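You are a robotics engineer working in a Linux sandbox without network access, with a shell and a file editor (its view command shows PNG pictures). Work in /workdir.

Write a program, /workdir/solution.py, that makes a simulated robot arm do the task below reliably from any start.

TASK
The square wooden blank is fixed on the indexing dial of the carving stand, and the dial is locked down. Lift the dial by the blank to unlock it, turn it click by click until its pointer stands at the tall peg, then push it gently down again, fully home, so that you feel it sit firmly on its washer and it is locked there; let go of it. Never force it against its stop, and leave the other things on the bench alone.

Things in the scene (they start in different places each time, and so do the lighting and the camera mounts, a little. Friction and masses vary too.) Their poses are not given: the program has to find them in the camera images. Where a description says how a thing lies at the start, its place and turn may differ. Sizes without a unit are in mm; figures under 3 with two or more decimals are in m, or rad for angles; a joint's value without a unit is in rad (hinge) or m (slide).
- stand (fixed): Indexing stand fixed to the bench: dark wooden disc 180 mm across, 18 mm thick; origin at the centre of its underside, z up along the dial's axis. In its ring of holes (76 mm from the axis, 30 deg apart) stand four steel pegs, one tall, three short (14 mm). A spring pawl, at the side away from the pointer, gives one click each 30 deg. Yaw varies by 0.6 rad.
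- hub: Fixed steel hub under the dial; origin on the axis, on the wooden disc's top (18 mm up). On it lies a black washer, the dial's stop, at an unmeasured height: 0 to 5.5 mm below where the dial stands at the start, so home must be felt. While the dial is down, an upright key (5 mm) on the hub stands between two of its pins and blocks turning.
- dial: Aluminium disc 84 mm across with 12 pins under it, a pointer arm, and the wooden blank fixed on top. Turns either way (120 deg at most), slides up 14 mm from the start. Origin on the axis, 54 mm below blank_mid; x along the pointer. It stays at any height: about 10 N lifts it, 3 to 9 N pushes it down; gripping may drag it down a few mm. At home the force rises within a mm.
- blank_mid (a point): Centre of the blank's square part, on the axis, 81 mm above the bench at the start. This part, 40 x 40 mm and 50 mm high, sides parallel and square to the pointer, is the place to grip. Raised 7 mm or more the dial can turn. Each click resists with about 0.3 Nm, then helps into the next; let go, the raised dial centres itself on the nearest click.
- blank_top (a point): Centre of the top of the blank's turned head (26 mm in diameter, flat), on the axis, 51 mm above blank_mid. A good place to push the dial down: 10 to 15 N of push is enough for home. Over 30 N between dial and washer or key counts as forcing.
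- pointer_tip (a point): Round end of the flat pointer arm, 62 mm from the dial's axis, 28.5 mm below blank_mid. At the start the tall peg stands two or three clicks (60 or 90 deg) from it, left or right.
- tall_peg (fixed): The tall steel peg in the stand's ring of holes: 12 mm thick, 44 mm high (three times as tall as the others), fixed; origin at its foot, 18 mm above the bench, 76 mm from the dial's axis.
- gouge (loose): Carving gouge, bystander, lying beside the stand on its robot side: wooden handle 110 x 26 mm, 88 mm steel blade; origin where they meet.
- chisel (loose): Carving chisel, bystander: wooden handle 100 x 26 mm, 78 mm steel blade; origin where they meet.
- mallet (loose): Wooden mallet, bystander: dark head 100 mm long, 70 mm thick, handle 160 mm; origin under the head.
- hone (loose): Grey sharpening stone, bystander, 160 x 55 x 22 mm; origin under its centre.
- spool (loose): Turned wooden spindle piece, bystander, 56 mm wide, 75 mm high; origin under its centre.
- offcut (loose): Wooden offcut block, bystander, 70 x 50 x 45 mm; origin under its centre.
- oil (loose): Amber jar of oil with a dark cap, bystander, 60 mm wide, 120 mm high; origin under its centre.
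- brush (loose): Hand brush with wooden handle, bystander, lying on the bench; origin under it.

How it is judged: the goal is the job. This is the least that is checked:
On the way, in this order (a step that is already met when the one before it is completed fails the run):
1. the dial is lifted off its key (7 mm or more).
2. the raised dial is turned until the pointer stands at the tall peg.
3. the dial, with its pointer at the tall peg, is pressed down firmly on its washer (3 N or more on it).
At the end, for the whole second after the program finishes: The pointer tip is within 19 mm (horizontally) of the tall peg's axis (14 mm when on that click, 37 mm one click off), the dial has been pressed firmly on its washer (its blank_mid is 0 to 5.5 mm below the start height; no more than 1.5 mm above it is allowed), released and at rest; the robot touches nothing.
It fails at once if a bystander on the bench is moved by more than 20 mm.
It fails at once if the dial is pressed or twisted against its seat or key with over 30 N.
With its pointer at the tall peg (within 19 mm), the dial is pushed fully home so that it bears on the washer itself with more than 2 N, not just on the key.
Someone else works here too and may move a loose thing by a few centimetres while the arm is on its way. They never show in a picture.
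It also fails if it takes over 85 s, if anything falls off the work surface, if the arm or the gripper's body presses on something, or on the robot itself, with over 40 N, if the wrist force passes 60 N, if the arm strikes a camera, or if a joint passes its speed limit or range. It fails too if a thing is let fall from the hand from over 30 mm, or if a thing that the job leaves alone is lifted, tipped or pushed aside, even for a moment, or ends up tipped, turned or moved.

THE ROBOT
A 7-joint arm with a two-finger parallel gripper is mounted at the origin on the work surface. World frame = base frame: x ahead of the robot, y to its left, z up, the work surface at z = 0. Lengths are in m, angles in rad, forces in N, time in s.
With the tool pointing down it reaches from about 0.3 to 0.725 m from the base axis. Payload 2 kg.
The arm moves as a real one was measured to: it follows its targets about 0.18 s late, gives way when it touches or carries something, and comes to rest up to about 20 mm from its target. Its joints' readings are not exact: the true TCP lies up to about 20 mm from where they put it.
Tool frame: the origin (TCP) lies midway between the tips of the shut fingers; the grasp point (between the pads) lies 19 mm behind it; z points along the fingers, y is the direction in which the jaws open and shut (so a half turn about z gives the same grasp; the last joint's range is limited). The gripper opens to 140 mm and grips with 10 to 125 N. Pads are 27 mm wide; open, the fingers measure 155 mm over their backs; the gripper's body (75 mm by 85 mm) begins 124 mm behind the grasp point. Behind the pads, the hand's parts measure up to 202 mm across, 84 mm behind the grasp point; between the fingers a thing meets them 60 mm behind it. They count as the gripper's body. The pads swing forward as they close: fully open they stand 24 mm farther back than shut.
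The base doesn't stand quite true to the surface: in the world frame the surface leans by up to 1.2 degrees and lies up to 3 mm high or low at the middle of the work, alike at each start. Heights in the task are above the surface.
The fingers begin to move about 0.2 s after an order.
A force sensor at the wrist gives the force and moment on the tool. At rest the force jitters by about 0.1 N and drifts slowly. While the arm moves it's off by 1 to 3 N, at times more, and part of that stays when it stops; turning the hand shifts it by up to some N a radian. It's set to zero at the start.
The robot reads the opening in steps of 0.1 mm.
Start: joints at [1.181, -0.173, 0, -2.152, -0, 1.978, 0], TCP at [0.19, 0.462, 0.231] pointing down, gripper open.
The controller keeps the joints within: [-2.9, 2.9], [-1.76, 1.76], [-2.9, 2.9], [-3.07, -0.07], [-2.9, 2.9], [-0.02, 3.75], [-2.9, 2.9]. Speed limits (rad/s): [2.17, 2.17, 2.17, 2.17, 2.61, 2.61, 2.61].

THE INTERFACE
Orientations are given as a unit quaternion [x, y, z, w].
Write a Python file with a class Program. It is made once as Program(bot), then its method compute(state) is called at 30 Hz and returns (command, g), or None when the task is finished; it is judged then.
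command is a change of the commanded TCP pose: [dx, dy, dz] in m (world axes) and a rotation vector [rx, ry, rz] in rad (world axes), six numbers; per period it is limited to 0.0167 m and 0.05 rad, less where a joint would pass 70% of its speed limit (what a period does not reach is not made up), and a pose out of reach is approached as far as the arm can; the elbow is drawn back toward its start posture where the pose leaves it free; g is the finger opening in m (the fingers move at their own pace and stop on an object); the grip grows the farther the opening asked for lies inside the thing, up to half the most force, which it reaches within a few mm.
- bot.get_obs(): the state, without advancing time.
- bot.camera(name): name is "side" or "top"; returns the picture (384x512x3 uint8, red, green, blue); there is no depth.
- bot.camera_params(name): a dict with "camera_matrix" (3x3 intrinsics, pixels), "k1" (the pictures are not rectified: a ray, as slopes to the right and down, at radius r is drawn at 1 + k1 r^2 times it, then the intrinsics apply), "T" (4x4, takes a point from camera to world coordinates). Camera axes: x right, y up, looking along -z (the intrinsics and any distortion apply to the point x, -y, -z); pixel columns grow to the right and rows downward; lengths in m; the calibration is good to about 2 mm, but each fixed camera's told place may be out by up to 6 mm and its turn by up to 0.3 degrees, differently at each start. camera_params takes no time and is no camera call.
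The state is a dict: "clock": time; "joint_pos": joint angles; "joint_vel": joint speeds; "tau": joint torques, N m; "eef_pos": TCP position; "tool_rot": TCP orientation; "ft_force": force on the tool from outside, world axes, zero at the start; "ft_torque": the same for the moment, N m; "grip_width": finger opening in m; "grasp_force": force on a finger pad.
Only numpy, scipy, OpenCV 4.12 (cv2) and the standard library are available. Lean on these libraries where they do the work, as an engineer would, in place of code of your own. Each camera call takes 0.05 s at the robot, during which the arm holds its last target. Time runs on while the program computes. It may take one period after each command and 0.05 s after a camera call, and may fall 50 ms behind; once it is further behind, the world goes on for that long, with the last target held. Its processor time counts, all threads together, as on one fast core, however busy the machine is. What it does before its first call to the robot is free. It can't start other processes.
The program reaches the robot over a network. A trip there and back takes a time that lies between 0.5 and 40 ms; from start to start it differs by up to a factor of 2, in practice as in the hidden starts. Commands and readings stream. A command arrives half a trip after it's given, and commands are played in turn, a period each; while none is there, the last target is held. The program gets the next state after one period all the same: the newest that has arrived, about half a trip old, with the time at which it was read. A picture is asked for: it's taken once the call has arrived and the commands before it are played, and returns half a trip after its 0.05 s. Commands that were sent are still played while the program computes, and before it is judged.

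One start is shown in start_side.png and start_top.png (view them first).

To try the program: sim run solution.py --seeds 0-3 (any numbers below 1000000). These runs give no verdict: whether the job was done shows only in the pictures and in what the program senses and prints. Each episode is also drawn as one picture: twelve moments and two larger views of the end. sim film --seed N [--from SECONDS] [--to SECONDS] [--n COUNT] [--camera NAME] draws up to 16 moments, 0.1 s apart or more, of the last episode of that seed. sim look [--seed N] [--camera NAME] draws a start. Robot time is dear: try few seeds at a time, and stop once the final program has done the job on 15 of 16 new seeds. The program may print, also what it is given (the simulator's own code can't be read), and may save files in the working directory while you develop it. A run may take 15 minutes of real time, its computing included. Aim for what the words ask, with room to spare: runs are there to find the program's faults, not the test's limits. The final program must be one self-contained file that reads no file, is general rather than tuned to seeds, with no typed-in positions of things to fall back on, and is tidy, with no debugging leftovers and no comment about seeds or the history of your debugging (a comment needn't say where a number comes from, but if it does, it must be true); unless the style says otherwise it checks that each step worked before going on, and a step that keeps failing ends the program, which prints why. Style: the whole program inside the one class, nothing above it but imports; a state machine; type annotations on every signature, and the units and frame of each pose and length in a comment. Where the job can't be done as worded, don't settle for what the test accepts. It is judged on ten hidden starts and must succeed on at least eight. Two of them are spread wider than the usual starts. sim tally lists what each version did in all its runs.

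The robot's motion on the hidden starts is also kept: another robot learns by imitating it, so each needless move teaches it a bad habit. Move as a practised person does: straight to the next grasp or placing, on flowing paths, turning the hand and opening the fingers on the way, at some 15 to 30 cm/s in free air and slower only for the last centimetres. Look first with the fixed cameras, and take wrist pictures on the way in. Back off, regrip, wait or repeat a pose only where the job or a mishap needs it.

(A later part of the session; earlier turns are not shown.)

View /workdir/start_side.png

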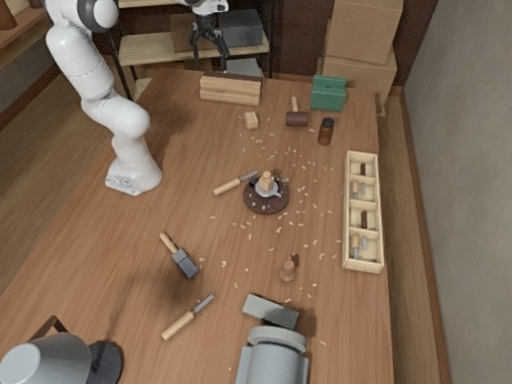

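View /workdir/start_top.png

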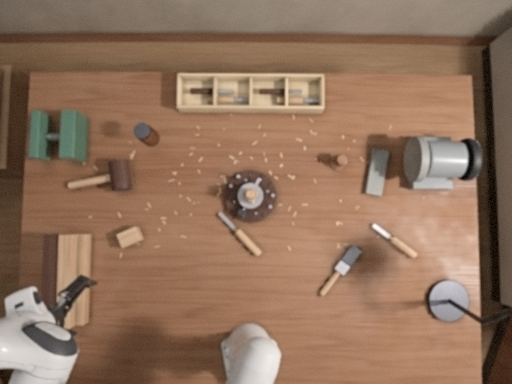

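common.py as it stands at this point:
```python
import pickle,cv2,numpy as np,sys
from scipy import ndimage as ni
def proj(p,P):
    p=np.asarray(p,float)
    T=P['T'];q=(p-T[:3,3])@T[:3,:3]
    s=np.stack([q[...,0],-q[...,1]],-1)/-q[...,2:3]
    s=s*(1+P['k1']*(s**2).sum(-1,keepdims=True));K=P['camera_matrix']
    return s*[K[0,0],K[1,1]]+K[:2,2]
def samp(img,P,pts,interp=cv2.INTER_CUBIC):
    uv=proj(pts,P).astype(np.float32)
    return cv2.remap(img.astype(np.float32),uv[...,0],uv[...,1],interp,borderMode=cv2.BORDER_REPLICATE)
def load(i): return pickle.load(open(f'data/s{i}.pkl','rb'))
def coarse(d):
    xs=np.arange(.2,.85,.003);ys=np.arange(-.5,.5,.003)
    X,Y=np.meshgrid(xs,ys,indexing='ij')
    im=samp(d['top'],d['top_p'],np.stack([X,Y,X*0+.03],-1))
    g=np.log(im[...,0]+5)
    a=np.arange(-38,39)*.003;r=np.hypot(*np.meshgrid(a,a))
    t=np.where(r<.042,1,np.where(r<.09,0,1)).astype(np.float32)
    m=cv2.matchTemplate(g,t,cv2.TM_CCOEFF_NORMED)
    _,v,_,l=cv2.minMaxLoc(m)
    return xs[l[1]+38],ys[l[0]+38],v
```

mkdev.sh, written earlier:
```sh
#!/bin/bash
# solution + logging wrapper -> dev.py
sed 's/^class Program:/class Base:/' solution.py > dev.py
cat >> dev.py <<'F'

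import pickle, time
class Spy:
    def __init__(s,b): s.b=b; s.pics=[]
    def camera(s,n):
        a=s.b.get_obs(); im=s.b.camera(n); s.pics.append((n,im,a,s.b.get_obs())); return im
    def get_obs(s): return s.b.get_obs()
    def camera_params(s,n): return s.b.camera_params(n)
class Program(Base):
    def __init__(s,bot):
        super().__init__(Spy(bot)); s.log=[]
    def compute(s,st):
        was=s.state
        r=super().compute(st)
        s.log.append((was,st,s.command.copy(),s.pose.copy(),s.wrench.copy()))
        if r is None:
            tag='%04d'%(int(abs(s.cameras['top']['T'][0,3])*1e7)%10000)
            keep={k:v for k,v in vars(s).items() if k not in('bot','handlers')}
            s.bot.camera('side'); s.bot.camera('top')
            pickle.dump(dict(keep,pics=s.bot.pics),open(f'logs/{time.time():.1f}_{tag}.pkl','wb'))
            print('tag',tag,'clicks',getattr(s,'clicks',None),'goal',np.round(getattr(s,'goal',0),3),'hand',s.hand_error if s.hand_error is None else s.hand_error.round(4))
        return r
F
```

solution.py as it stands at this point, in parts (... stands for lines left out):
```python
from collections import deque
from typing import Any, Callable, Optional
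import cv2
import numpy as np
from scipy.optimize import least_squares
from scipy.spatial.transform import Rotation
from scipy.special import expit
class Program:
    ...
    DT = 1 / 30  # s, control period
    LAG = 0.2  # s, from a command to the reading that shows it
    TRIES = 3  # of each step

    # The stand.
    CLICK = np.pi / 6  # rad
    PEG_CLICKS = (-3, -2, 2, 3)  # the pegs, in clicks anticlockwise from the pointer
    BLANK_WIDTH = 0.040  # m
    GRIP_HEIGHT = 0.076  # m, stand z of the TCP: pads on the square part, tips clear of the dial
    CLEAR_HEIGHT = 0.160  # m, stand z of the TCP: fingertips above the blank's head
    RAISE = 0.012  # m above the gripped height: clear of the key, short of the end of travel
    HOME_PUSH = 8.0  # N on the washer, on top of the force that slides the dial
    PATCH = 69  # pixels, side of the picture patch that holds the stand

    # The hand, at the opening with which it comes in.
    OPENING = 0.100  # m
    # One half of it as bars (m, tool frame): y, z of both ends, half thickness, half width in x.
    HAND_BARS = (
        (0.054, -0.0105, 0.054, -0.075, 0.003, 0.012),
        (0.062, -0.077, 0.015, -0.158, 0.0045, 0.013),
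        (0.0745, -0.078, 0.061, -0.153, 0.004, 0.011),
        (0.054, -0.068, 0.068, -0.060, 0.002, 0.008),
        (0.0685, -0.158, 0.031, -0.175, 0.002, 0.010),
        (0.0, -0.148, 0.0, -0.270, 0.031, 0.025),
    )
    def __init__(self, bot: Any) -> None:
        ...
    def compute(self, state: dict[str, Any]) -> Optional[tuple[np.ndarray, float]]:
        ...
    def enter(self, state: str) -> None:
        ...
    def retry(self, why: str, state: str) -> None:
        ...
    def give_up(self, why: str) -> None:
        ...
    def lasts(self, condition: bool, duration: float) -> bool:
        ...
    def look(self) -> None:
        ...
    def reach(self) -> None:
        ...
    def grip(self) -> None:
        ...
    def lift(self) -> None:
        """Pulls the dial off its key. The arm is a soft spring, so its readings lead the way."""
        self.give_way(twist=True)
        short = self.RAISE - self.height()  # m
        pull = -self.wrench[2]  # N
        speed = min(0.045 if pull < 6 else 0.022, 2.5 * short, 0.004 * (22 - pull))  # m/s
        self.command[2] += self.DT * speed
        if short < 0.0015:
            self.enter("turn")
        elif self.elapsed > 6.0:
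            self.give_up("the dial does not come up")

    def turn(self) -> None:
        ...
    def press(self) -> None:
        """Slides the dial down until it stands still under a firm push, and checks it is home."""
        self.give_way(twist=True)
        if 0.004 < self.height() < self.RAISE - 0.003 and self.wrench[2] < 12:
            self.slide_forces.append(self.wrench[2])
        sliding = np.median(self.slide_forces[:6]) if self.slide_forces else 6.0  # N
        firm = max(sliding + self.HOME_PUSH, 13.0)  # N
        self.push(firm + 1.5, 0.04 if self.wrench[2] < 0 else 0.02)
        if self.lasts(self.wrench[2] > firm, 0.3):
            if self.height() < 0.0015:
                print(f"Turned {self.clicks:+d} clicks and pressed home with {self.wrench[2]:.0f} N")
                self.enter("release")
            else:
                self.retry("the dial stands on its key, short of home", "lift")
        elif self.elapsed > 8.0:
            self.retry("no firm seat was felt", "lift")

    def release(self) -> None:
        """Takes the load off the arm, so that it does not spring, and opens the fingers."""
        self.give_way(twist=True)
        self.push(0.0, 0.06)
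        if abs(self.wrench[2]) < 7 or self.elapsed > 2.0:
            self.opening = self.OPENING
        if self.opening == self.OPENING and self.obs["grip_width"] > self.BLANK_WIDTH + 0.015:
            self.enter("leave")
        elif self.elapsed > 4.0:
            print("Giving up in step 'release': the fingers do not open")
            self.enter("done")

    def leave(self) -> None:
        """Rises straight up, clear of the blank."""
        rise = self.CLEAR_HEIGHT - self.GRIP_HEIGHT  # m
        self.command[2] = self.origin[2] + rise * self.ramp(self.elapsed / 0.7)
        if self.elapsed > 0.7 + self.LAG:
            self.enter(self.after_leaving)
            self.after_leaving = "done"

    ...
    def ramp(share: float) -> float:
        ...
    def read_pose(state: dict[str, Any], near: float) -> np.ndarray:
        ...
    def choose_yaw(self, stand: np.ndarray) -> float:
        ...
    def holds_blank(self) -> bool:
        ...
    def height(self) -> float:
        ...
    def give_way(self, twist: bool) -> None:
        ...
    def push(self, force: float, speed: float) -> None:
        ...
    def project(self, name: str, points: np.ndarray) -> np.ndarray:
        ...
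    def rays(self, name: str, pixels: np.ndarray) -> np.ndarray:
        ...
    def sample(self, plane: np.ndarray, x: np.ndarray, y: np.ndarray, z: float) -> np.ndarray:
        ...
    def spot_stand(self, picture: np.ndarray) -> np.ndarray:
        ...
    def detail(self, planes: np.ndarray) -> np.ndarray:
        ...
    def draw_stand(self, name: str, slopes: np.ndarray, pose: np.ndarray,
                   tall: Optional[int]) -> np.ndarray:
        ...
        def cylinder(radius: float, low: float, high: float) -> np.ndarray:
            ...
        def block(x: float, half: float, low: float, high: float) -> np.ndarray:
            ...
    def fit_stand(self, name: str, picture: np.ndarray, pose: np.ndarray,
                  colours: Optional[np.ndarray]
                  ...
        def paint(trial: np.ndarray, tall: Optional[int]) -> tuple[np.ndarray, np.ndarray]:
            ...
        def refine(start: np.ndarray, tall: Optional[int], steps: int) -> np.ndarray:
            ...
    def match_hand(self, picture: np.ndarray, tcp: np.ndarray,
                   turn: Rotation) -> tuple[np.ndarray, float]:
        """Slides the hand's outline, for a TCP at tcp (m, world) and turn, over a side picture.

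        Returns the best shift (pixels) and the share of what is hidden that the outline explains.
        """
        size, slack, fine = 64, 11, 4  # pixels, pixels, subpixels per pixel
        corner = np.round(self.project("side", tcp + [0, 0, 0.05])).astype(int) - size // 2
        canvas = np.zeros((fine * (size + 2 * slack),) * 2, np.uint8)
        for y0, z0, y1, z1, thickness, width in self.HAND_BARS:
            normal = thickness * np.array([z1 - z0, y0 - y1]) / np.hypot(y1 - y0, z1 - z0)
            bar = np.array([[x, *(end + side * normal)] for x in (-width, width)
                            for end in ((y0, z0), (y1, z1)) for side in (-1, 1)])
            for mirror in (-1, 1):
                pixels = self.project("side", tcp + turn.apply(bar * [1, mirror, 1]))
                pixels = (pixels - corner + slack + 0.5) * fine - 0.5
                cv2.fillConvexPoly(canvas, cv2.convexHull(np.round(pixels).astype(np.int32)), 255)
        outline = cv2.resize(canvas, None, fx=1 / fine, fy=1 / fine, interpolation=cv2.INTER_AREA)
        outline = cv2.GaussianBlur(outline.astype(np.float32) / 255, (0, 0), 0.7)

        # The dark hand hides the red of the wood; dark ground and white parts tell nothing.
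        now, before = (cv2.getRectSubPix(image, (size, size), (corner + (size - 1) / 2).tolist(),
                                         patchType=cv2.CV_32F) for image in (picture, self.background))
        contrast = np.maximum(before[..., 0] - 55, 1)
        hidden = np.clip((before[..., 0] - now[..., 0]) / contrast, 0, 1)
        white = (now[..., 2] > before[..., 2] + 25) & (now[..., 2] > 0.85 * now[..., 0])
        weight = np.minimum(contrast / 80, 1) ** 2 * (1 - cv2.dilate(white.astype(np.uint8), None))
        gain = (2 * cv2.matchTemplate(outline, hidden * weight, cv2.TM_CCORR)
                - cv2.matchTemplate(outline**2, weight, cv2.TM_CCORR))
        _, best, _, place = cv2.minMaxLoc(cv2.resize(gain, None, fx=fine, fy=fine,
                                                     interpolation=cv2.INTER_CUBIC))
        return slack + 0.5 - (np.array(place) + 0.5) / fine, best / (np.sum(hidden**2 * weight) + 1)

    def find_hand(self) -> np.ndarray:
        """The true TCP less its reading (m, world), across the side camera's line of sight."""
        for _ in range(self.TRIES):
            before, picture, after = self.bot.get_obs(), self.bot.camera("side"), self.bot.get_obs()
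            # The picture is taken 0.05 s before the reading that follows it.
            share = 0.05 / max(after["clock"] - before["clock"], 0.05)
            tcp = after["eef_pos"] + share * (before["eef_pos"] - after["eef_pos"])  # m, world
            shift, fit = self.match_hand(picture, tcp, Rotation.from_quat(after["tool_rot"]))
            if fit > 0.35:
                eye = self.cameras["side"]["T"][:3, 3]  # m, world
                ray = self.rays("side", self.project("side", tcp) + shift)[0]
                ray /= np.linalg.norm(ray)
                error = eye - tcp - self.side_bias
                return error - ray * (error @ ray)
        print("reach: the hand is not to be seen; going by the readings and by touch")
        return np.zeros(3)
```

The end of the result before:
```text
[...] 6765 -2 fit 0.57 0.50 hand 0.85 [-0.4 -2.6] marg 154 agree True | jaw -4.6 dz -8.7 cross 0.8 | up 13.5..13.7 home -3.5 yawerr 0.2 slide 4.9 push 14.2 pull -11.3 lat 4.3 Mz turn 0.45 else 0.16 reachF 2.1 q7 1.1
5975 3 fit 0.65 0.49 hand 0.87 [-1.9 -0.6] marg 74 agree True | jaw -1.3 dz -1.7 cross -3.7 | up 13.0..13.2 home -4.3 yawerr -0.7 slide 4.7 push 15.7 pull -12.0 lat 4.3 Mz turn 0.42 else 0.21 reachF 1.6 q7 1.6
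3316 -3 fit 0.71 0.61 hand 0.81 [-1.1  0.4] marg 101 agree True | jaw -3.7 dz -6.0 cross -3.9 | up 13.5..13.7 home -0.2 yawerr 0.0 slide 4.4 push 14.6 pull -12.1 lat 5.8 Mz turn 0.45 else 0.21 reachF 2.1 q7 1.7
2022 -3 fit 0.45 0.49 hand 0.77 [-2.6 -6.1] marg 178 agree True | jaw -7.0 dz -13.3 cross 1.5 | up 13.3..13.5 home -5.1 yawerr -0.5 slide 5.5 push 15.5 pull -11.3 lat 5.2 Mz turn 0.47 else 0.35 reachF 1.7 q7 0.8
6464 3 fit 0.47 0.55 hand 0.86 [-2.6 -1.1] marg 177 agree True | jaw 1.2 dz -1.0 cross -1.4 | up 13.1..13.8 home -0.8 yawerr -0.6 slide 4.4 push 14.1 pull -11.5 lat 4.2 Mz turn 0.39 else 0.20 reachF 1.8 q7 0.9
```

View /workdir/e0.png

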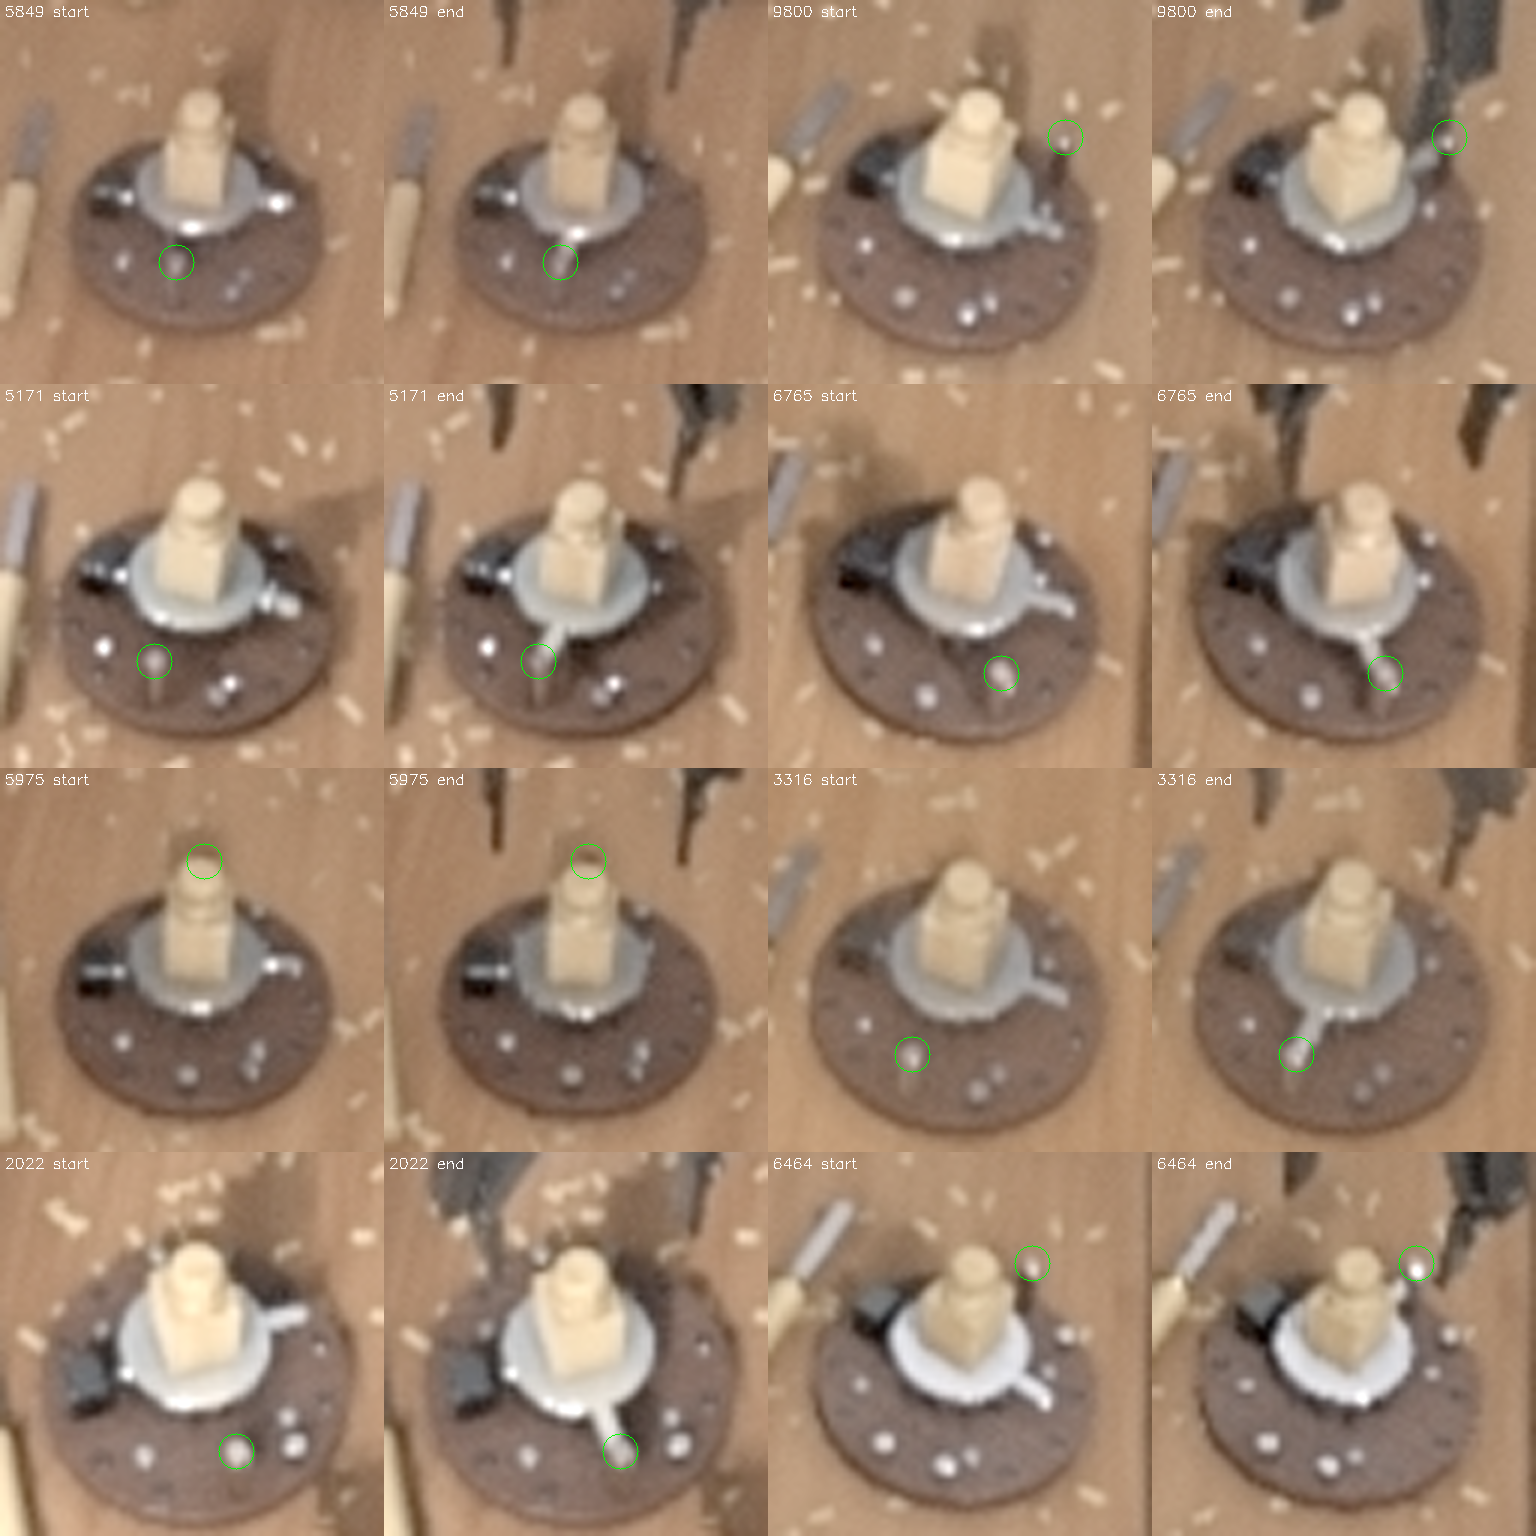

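```bash
cd /workdir; cat > handchk.py <<'E'
from common import *
import glob
from solution import Program
from scipy.spatial.transform import Rotation as R
np.set_printoptions(precision=2,suppress=True,linewidth=180)
class Bot:
    def __init__(s,d):s.d=d
    def camera_params(s,n):return s.d['cameras'][n]
    def get_obs(s):return s.d['obs']
T=[]
for f in sorted(glob.glob('logs/*'))[-int(sys.argv[1]):]:
    d=pickle.load(open(f,'rb'));p=Program(Bot(d));p.background=d['background'];o=[]
    for q in [q for q in d['pics'] if q[0]=='side'][1:]:
        a,b=q[2:];sh=.05/(b['clock']-a['clock']);tcp=b['eef_pos']+sh*(a['eef_pos']-b['eef_pos']);r=R.from_quat(b['tool_rot'])
        s,ft=p.match_hand(q[1],tcp,r);o+=[s,round(float(ft),2)]
        u,v=p.project('side',tcp+[0,0,.04]).round().astype(int);im=cv2.resize(q[1][v-40:v+40,u-40:u+40],None,fx=4.5,fy=4.5,interpolation=cv2.INTER_CUBIC)
        for y in (-.054,.054):
            w=(p.project('side',tcp+r.apply([[-.012,y,-.0105],[.012,y,-.0105]]))+s-[u-40,v-40]+.5)*4.5
            cv2.line(im,*[tuple(x) for x in w.astype(int)],(0,255,0))
        T.append(im)
    print(f[-8:-4],*o,d['side_bias']*1e3)
T=T[-16:];cv2.imwrite('m.png',np.vstack([np.hstack(T[j:j+4]) for j in range(0,len(T),4)])[...,::-1])
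E
python handchk.py 8; for s in 12 13 14 15; do sim look --seed $s --camera top; done
```

View /workdir/m.png

```text
5849 [-2.38 -2.38] 0.62 [-2.62 -1.38] 0.84 [ 0.03 -1.7   0.  ]
9800 [-0.88 -0.38] 0.86 [-0.88 -1.62] 0.94 [ 0.63 -0.21  0.  ]
5171 [-1.88 -2.38] 0.85 [-1.88 -2.38] 0.87 [-0.5   0.54  0.  ]
6765 [-0.38 -2.62] 0.85 [-0.62 -3.38] 0.87 [3.41 3.84 0.  ]
5975 [-1.88 -0.38] 0.87 [-2.38 -0.38] 0.91 [-0.6  -4.87  0.  ]
3316 [-1.12 -0.12] 0.81 [-1.38 -0.38] 0.86 [-3.02 -8.92  0.  ]
2022 [-2.62 -6.12] 0.77 [-2.88 -6.62] 0.71 [-5.73 -0.62  0.  ]
6464 [-2.62 -1.12] 0.86 [-2.62 -1.12] 0.85 [-0.31  2.6   0.  ]
picture: /workdir/pics/look_1.png
picture: /workdir/pics/look_2.png
picture: /workdir/pics/look_3.png
picture: /workdir/pics/look_4.png
```

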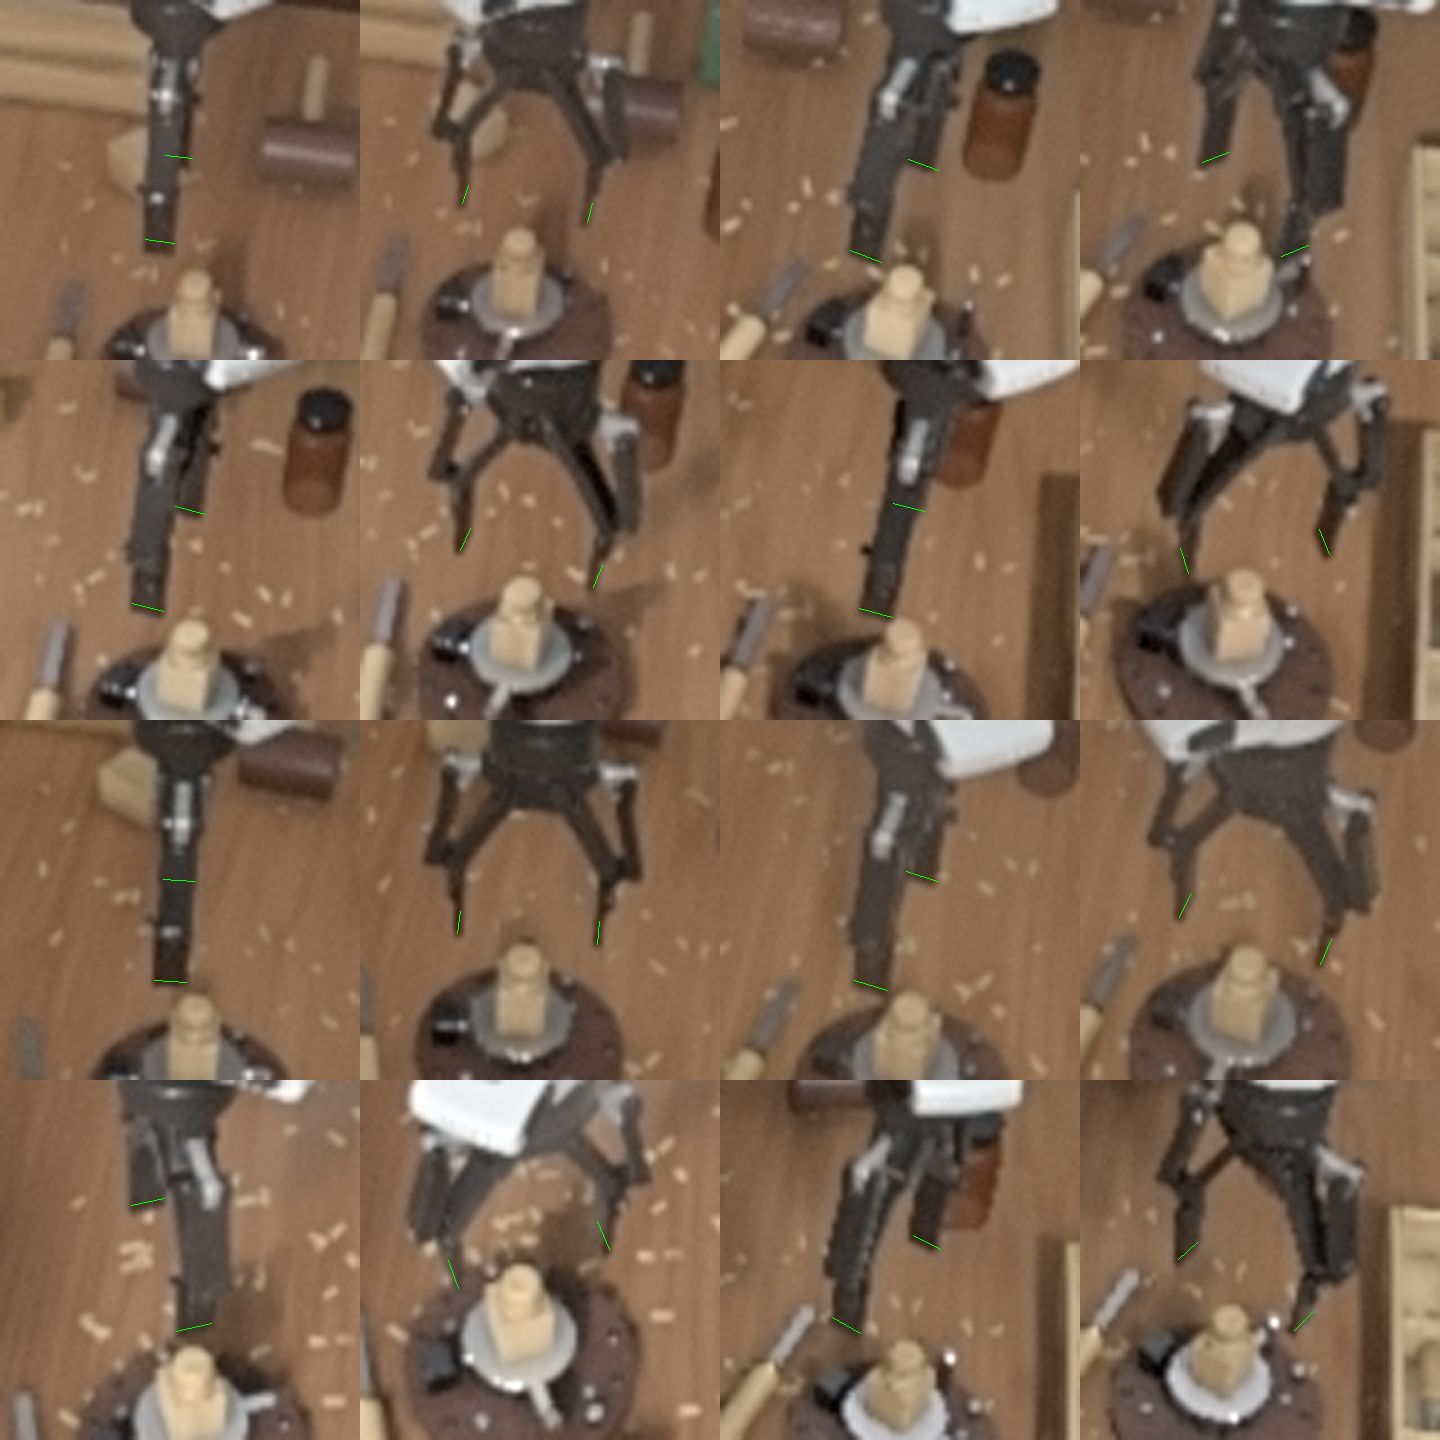

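```bash
cd /workdir; python - <<'E'
s=open('solution.py').read()
def rep(a,b):
    global s
    assert s.count(a)==1,a
    s=s.replace(a,b)
rep("GRIP_HEIGHT = 0.076","GRIP_HEIGHT = 0.078")
rep("    CLEAR_HEIGHT = 0.160  # m, stand z of the TCP: fingertips above the blank's head\n","")
rep("RAISE = 0.012  #","RAISE = 0.011  #")
rep("""        short = self.RAISE - self.height()  # m
""","""        short = self.RAISE + 0.003 * self.failures.get("turn", 0) - self.height()  # m
""")
rep("        if short < 0.0015:\n","        at_top = pull > 18 and self.height() > 0.009\n        if short < 0.0015 or at_top:\n")
rep("0.004 < self.height() < self.RAISE - 0.003","0.004 < self.height() < self.RAISE - 0.001")
rep("self.HOME_PUSH, 13.0)","self.HOME_PUSH, 14.0)")
rep('''        """Rises straight up, clear of the blank."""
        rise = self.CLEAR_HEIGHT - self.GRIP_HEIGHT  # m
''','''        """Rises straight up, clear of the blank; higher if it is to come in again."""
        rise = 0.14 if self.after_leaving == "reach" else 0.085  # m
''')
rep('''        """The true TCP less its reading (m, world), across the side camera's line of sight."""''','''        """The true TCP less its reading (m, world), from a side picture.

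        The picture gives only a line of sight. Of the points on it, the one nearest to the
        reading is taken, with the reading's height trusted more than its x and y.
        """''')
rep('''                ray /= np.linalg.norm(ray)
                error = eye - tcp - self.side_bias
                return error - ray * (error @ ray)''','''                error = eye - tcp - self.side_bias  # m, world
                weighted = ray * [1.0, 1.0, 3.0]
                return error - ray * (error @ weighted) / (ray @ weighted)''')
rep("size, slack, fine = 64, 11, 4","size, slack, fine = 64, 12, 4")
open('solution.py','w').write(s)
E
./mkdev.sh
cp dev.py f1.py; cat >> f1.py <<'E'
P0=Program
class Program(P0):   # first press 13 degrees off the click
    def turn(s):
        off=0 if s.failures else -np.sign(s.clicks)*.23
        s.gripped[3]+=off; super().turn(); s.gripped[3]-=off
    def give_way(s,twist): super().give_way(twist and (s.state!='press' or bool(s.failures)))
    def retry(s,w,st): print('h',s.height(),s.wrench.round(2)); super().retry(w,st)
E
cp dev.py f2.py; cat >> f2.py <<'E'
P0=Program
class Program(P0):   # first grip misses; first lift too low
    def find_hand(s):
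        e=super().find_hand()
        return e if s.failures else e+.045*np.array([np.cos(s.goal[3]),np.sin(s.goal[3]),0])
    def lift(s):
        s.RAISE=.011 if 'turn' in s.failures else .002; super().lift()
    def retry(s,w,st): print('h',s.height(),s.wrench.round(2)); super().retry(w,st)
E
sim run f1.py --seeds 101; sim run f2.py --seeds 101; python plot.py 2
python - <<'E'
from common import *
for k in range(1,5):
    im=cv2.imread(f'pics/look_{k}.png')[...,::-1];print(11+k,im.shape,np.argmin([np.abs(cv2.resize(im,(512,384)).astype(int)-load(i)['top']).mean() for i in range(16)]))
E
```

View /workdir/m.png

```text
seed 101: ran (22.58 s, 0.1 s of it while the program computed)
  peaks (forces smoothed over 0.04 s; joint_speed as a share of its limit): {'wrist_N': 16.8, 'joint_speed': 0.34}
  printed:
    h 0.006830156064921961 [-5.02 -1.44 16.27 -1.43  1.11  0.06]
    press: the dial stands on its key, short of home; trying again
    Turned +3 clicks and pressed home with 16 N
    tag 5975 clicks 3 goal [0.526 0.046 0.078 0.11 ] hand [-0.006   0.0047  0.0018]
seed 101 drawn, picture: /workdir/pics/film_31_101.png
1 run
seed 101: ran (18.97 s, 0.1 s of it while the program computed)
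  peaks (forces smoothed over 0.04 s; joint_speed as a share of its limit): {'wrist_N': 10.2, 'joint_speed': 0.31}
  printed:
    h 0.07769834923933104 [-0.03 -0.1   0.22 -0.    0.01 -0.  ]
    grip: the fingers did not close on the blank's flats; trying again
    Giving up in step 'lift': the dial does not come up
    tag 5975 clicks 3 goal [0.526 0.046 0.078 0.11 ] hand [-0.0075  0.0035  0.0015]
seed 101 drawn, picture: /workdir/pics/film_32_101.png
1 run
12 (384, 512, 3) 11
13 (384, 512, 3) 13
14 (384, 512, 3) 14
15 (384, 512, 3) 15
```

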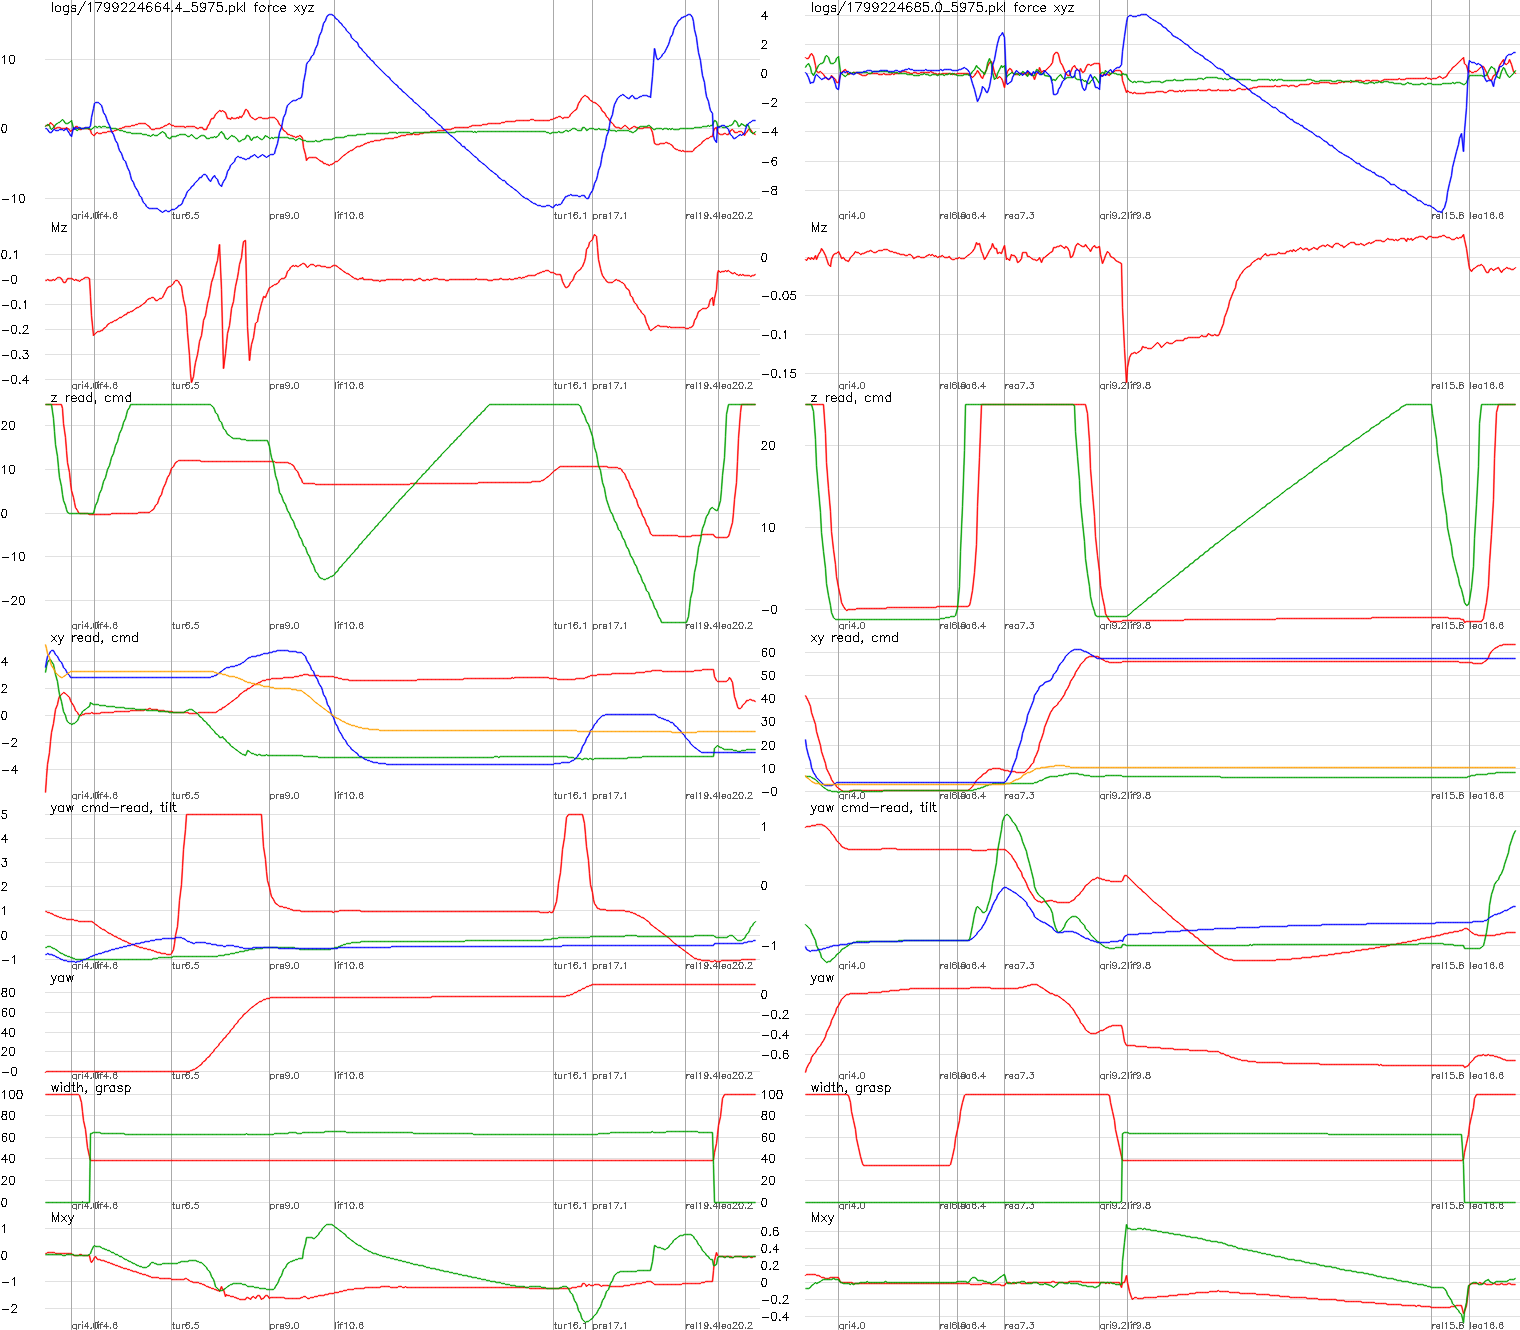

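```bash
cd /workdir; python - <<'E'
s=open('solution.py').read()
def rep(a,b):
    global s
    assert s.count(a)==1,a
    s=s.replace(a,b)
rep("""        speed = min(0.045 if pull < 6 else 0.022, 2.5 * short, 0.004 * (22 - pull))  # m/s
        self.command[2] += self.DT * speed
""","""        speed = 0.045 if pull < 6 else np.clip(2.5 * short, 0.010, 0.022)  # m/s
        self.push(-22.0, speed)
""")
rep("if self.height() < 0.0015:","if self.height() < 0.0025:")
rep("self.push(0.0, 0.06)","self.push(1.5, 0.06)")
open('solution.py','w').write(s)
E
./mkdev.sh
cp dev.py f2.py; cat >> f2.py <<'E'
P0=Program
class Program(P0):   # first lift too low
    def lift(s):
        s.RAISE=.011 if 'turn' in s.failures else .003; super().lift()
    def retry(s,w,st): print('h',s.height(),s.wrench.round(2)); super().retry(w,st)
E
sim run f2.py --seeds 101; sim run dev.py --seeds 14; python plot.py 2; python summ.py 1
```

View /workdir/m.png

```text
seed 101: ran (18.92 s, 0.1 s of it while the program computed)
  peaks (forces smoothed over 0.04 s; joint_speed as a share of its limit): {'wrist_N': 19.27, 'joint_speed': 0.36}
  printed:
    h 0.003986850586664453 [-2.53 -1.24 -2.01 -0.89  0.68 -1.01]
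    turn: the dial resists turning; trying again
    h 0.01447936764922661 [ 1.7  -0.92 -3.9  -1.38 -1.47 -0.19]
    turn: the pointer did not come round to the tall peg; trying again
    h 0.014541116004771246 [ 0.45 -0.65 -4.03 -1.28 -1.   -0.17]
    Giving up in step 'turn': the pointer did not come round to the tall peg
    tag 5975 clicks 3 goal [0.526 0.046 0.078 0.11 ] hand [-0.006   0.0047  0.0018]
seed 101 drawn, picture: /workdir/pics/film_33_101.png
1 run
seed 14: ran (15.77 s, 0.09 s of it while the program computed)
  peaks (forces smoothed over 0.04 s; joint_speed as a share of its limit): {'wrist_N': 17.42, 'joint_speed': 0.36}
  printed:
    Turned -3 clicks and pressed home with 17 N
    tag 7003 clicks -3 goal [ 0.491 -0.26   0.078  0.542] hand [-0.0008  0.0111  0.0023]
seed 14 drawn, picture: /workdir/pics/film_34_14.png
1 run
7003 -3 fit 0.49 0.49 hand 0.85 [ 0.4 -2.4] marg 246 agree True | jaw -2.5 dz -6.3 cross -1.0 | up 12.5..12.7 home -4.3 yawerr -0.9 slide 5.0 push 16.8 pull -11.9 lat 5.0 Mz turn 0.44 else 0.31 reachF 1.5 q7 1.1
```

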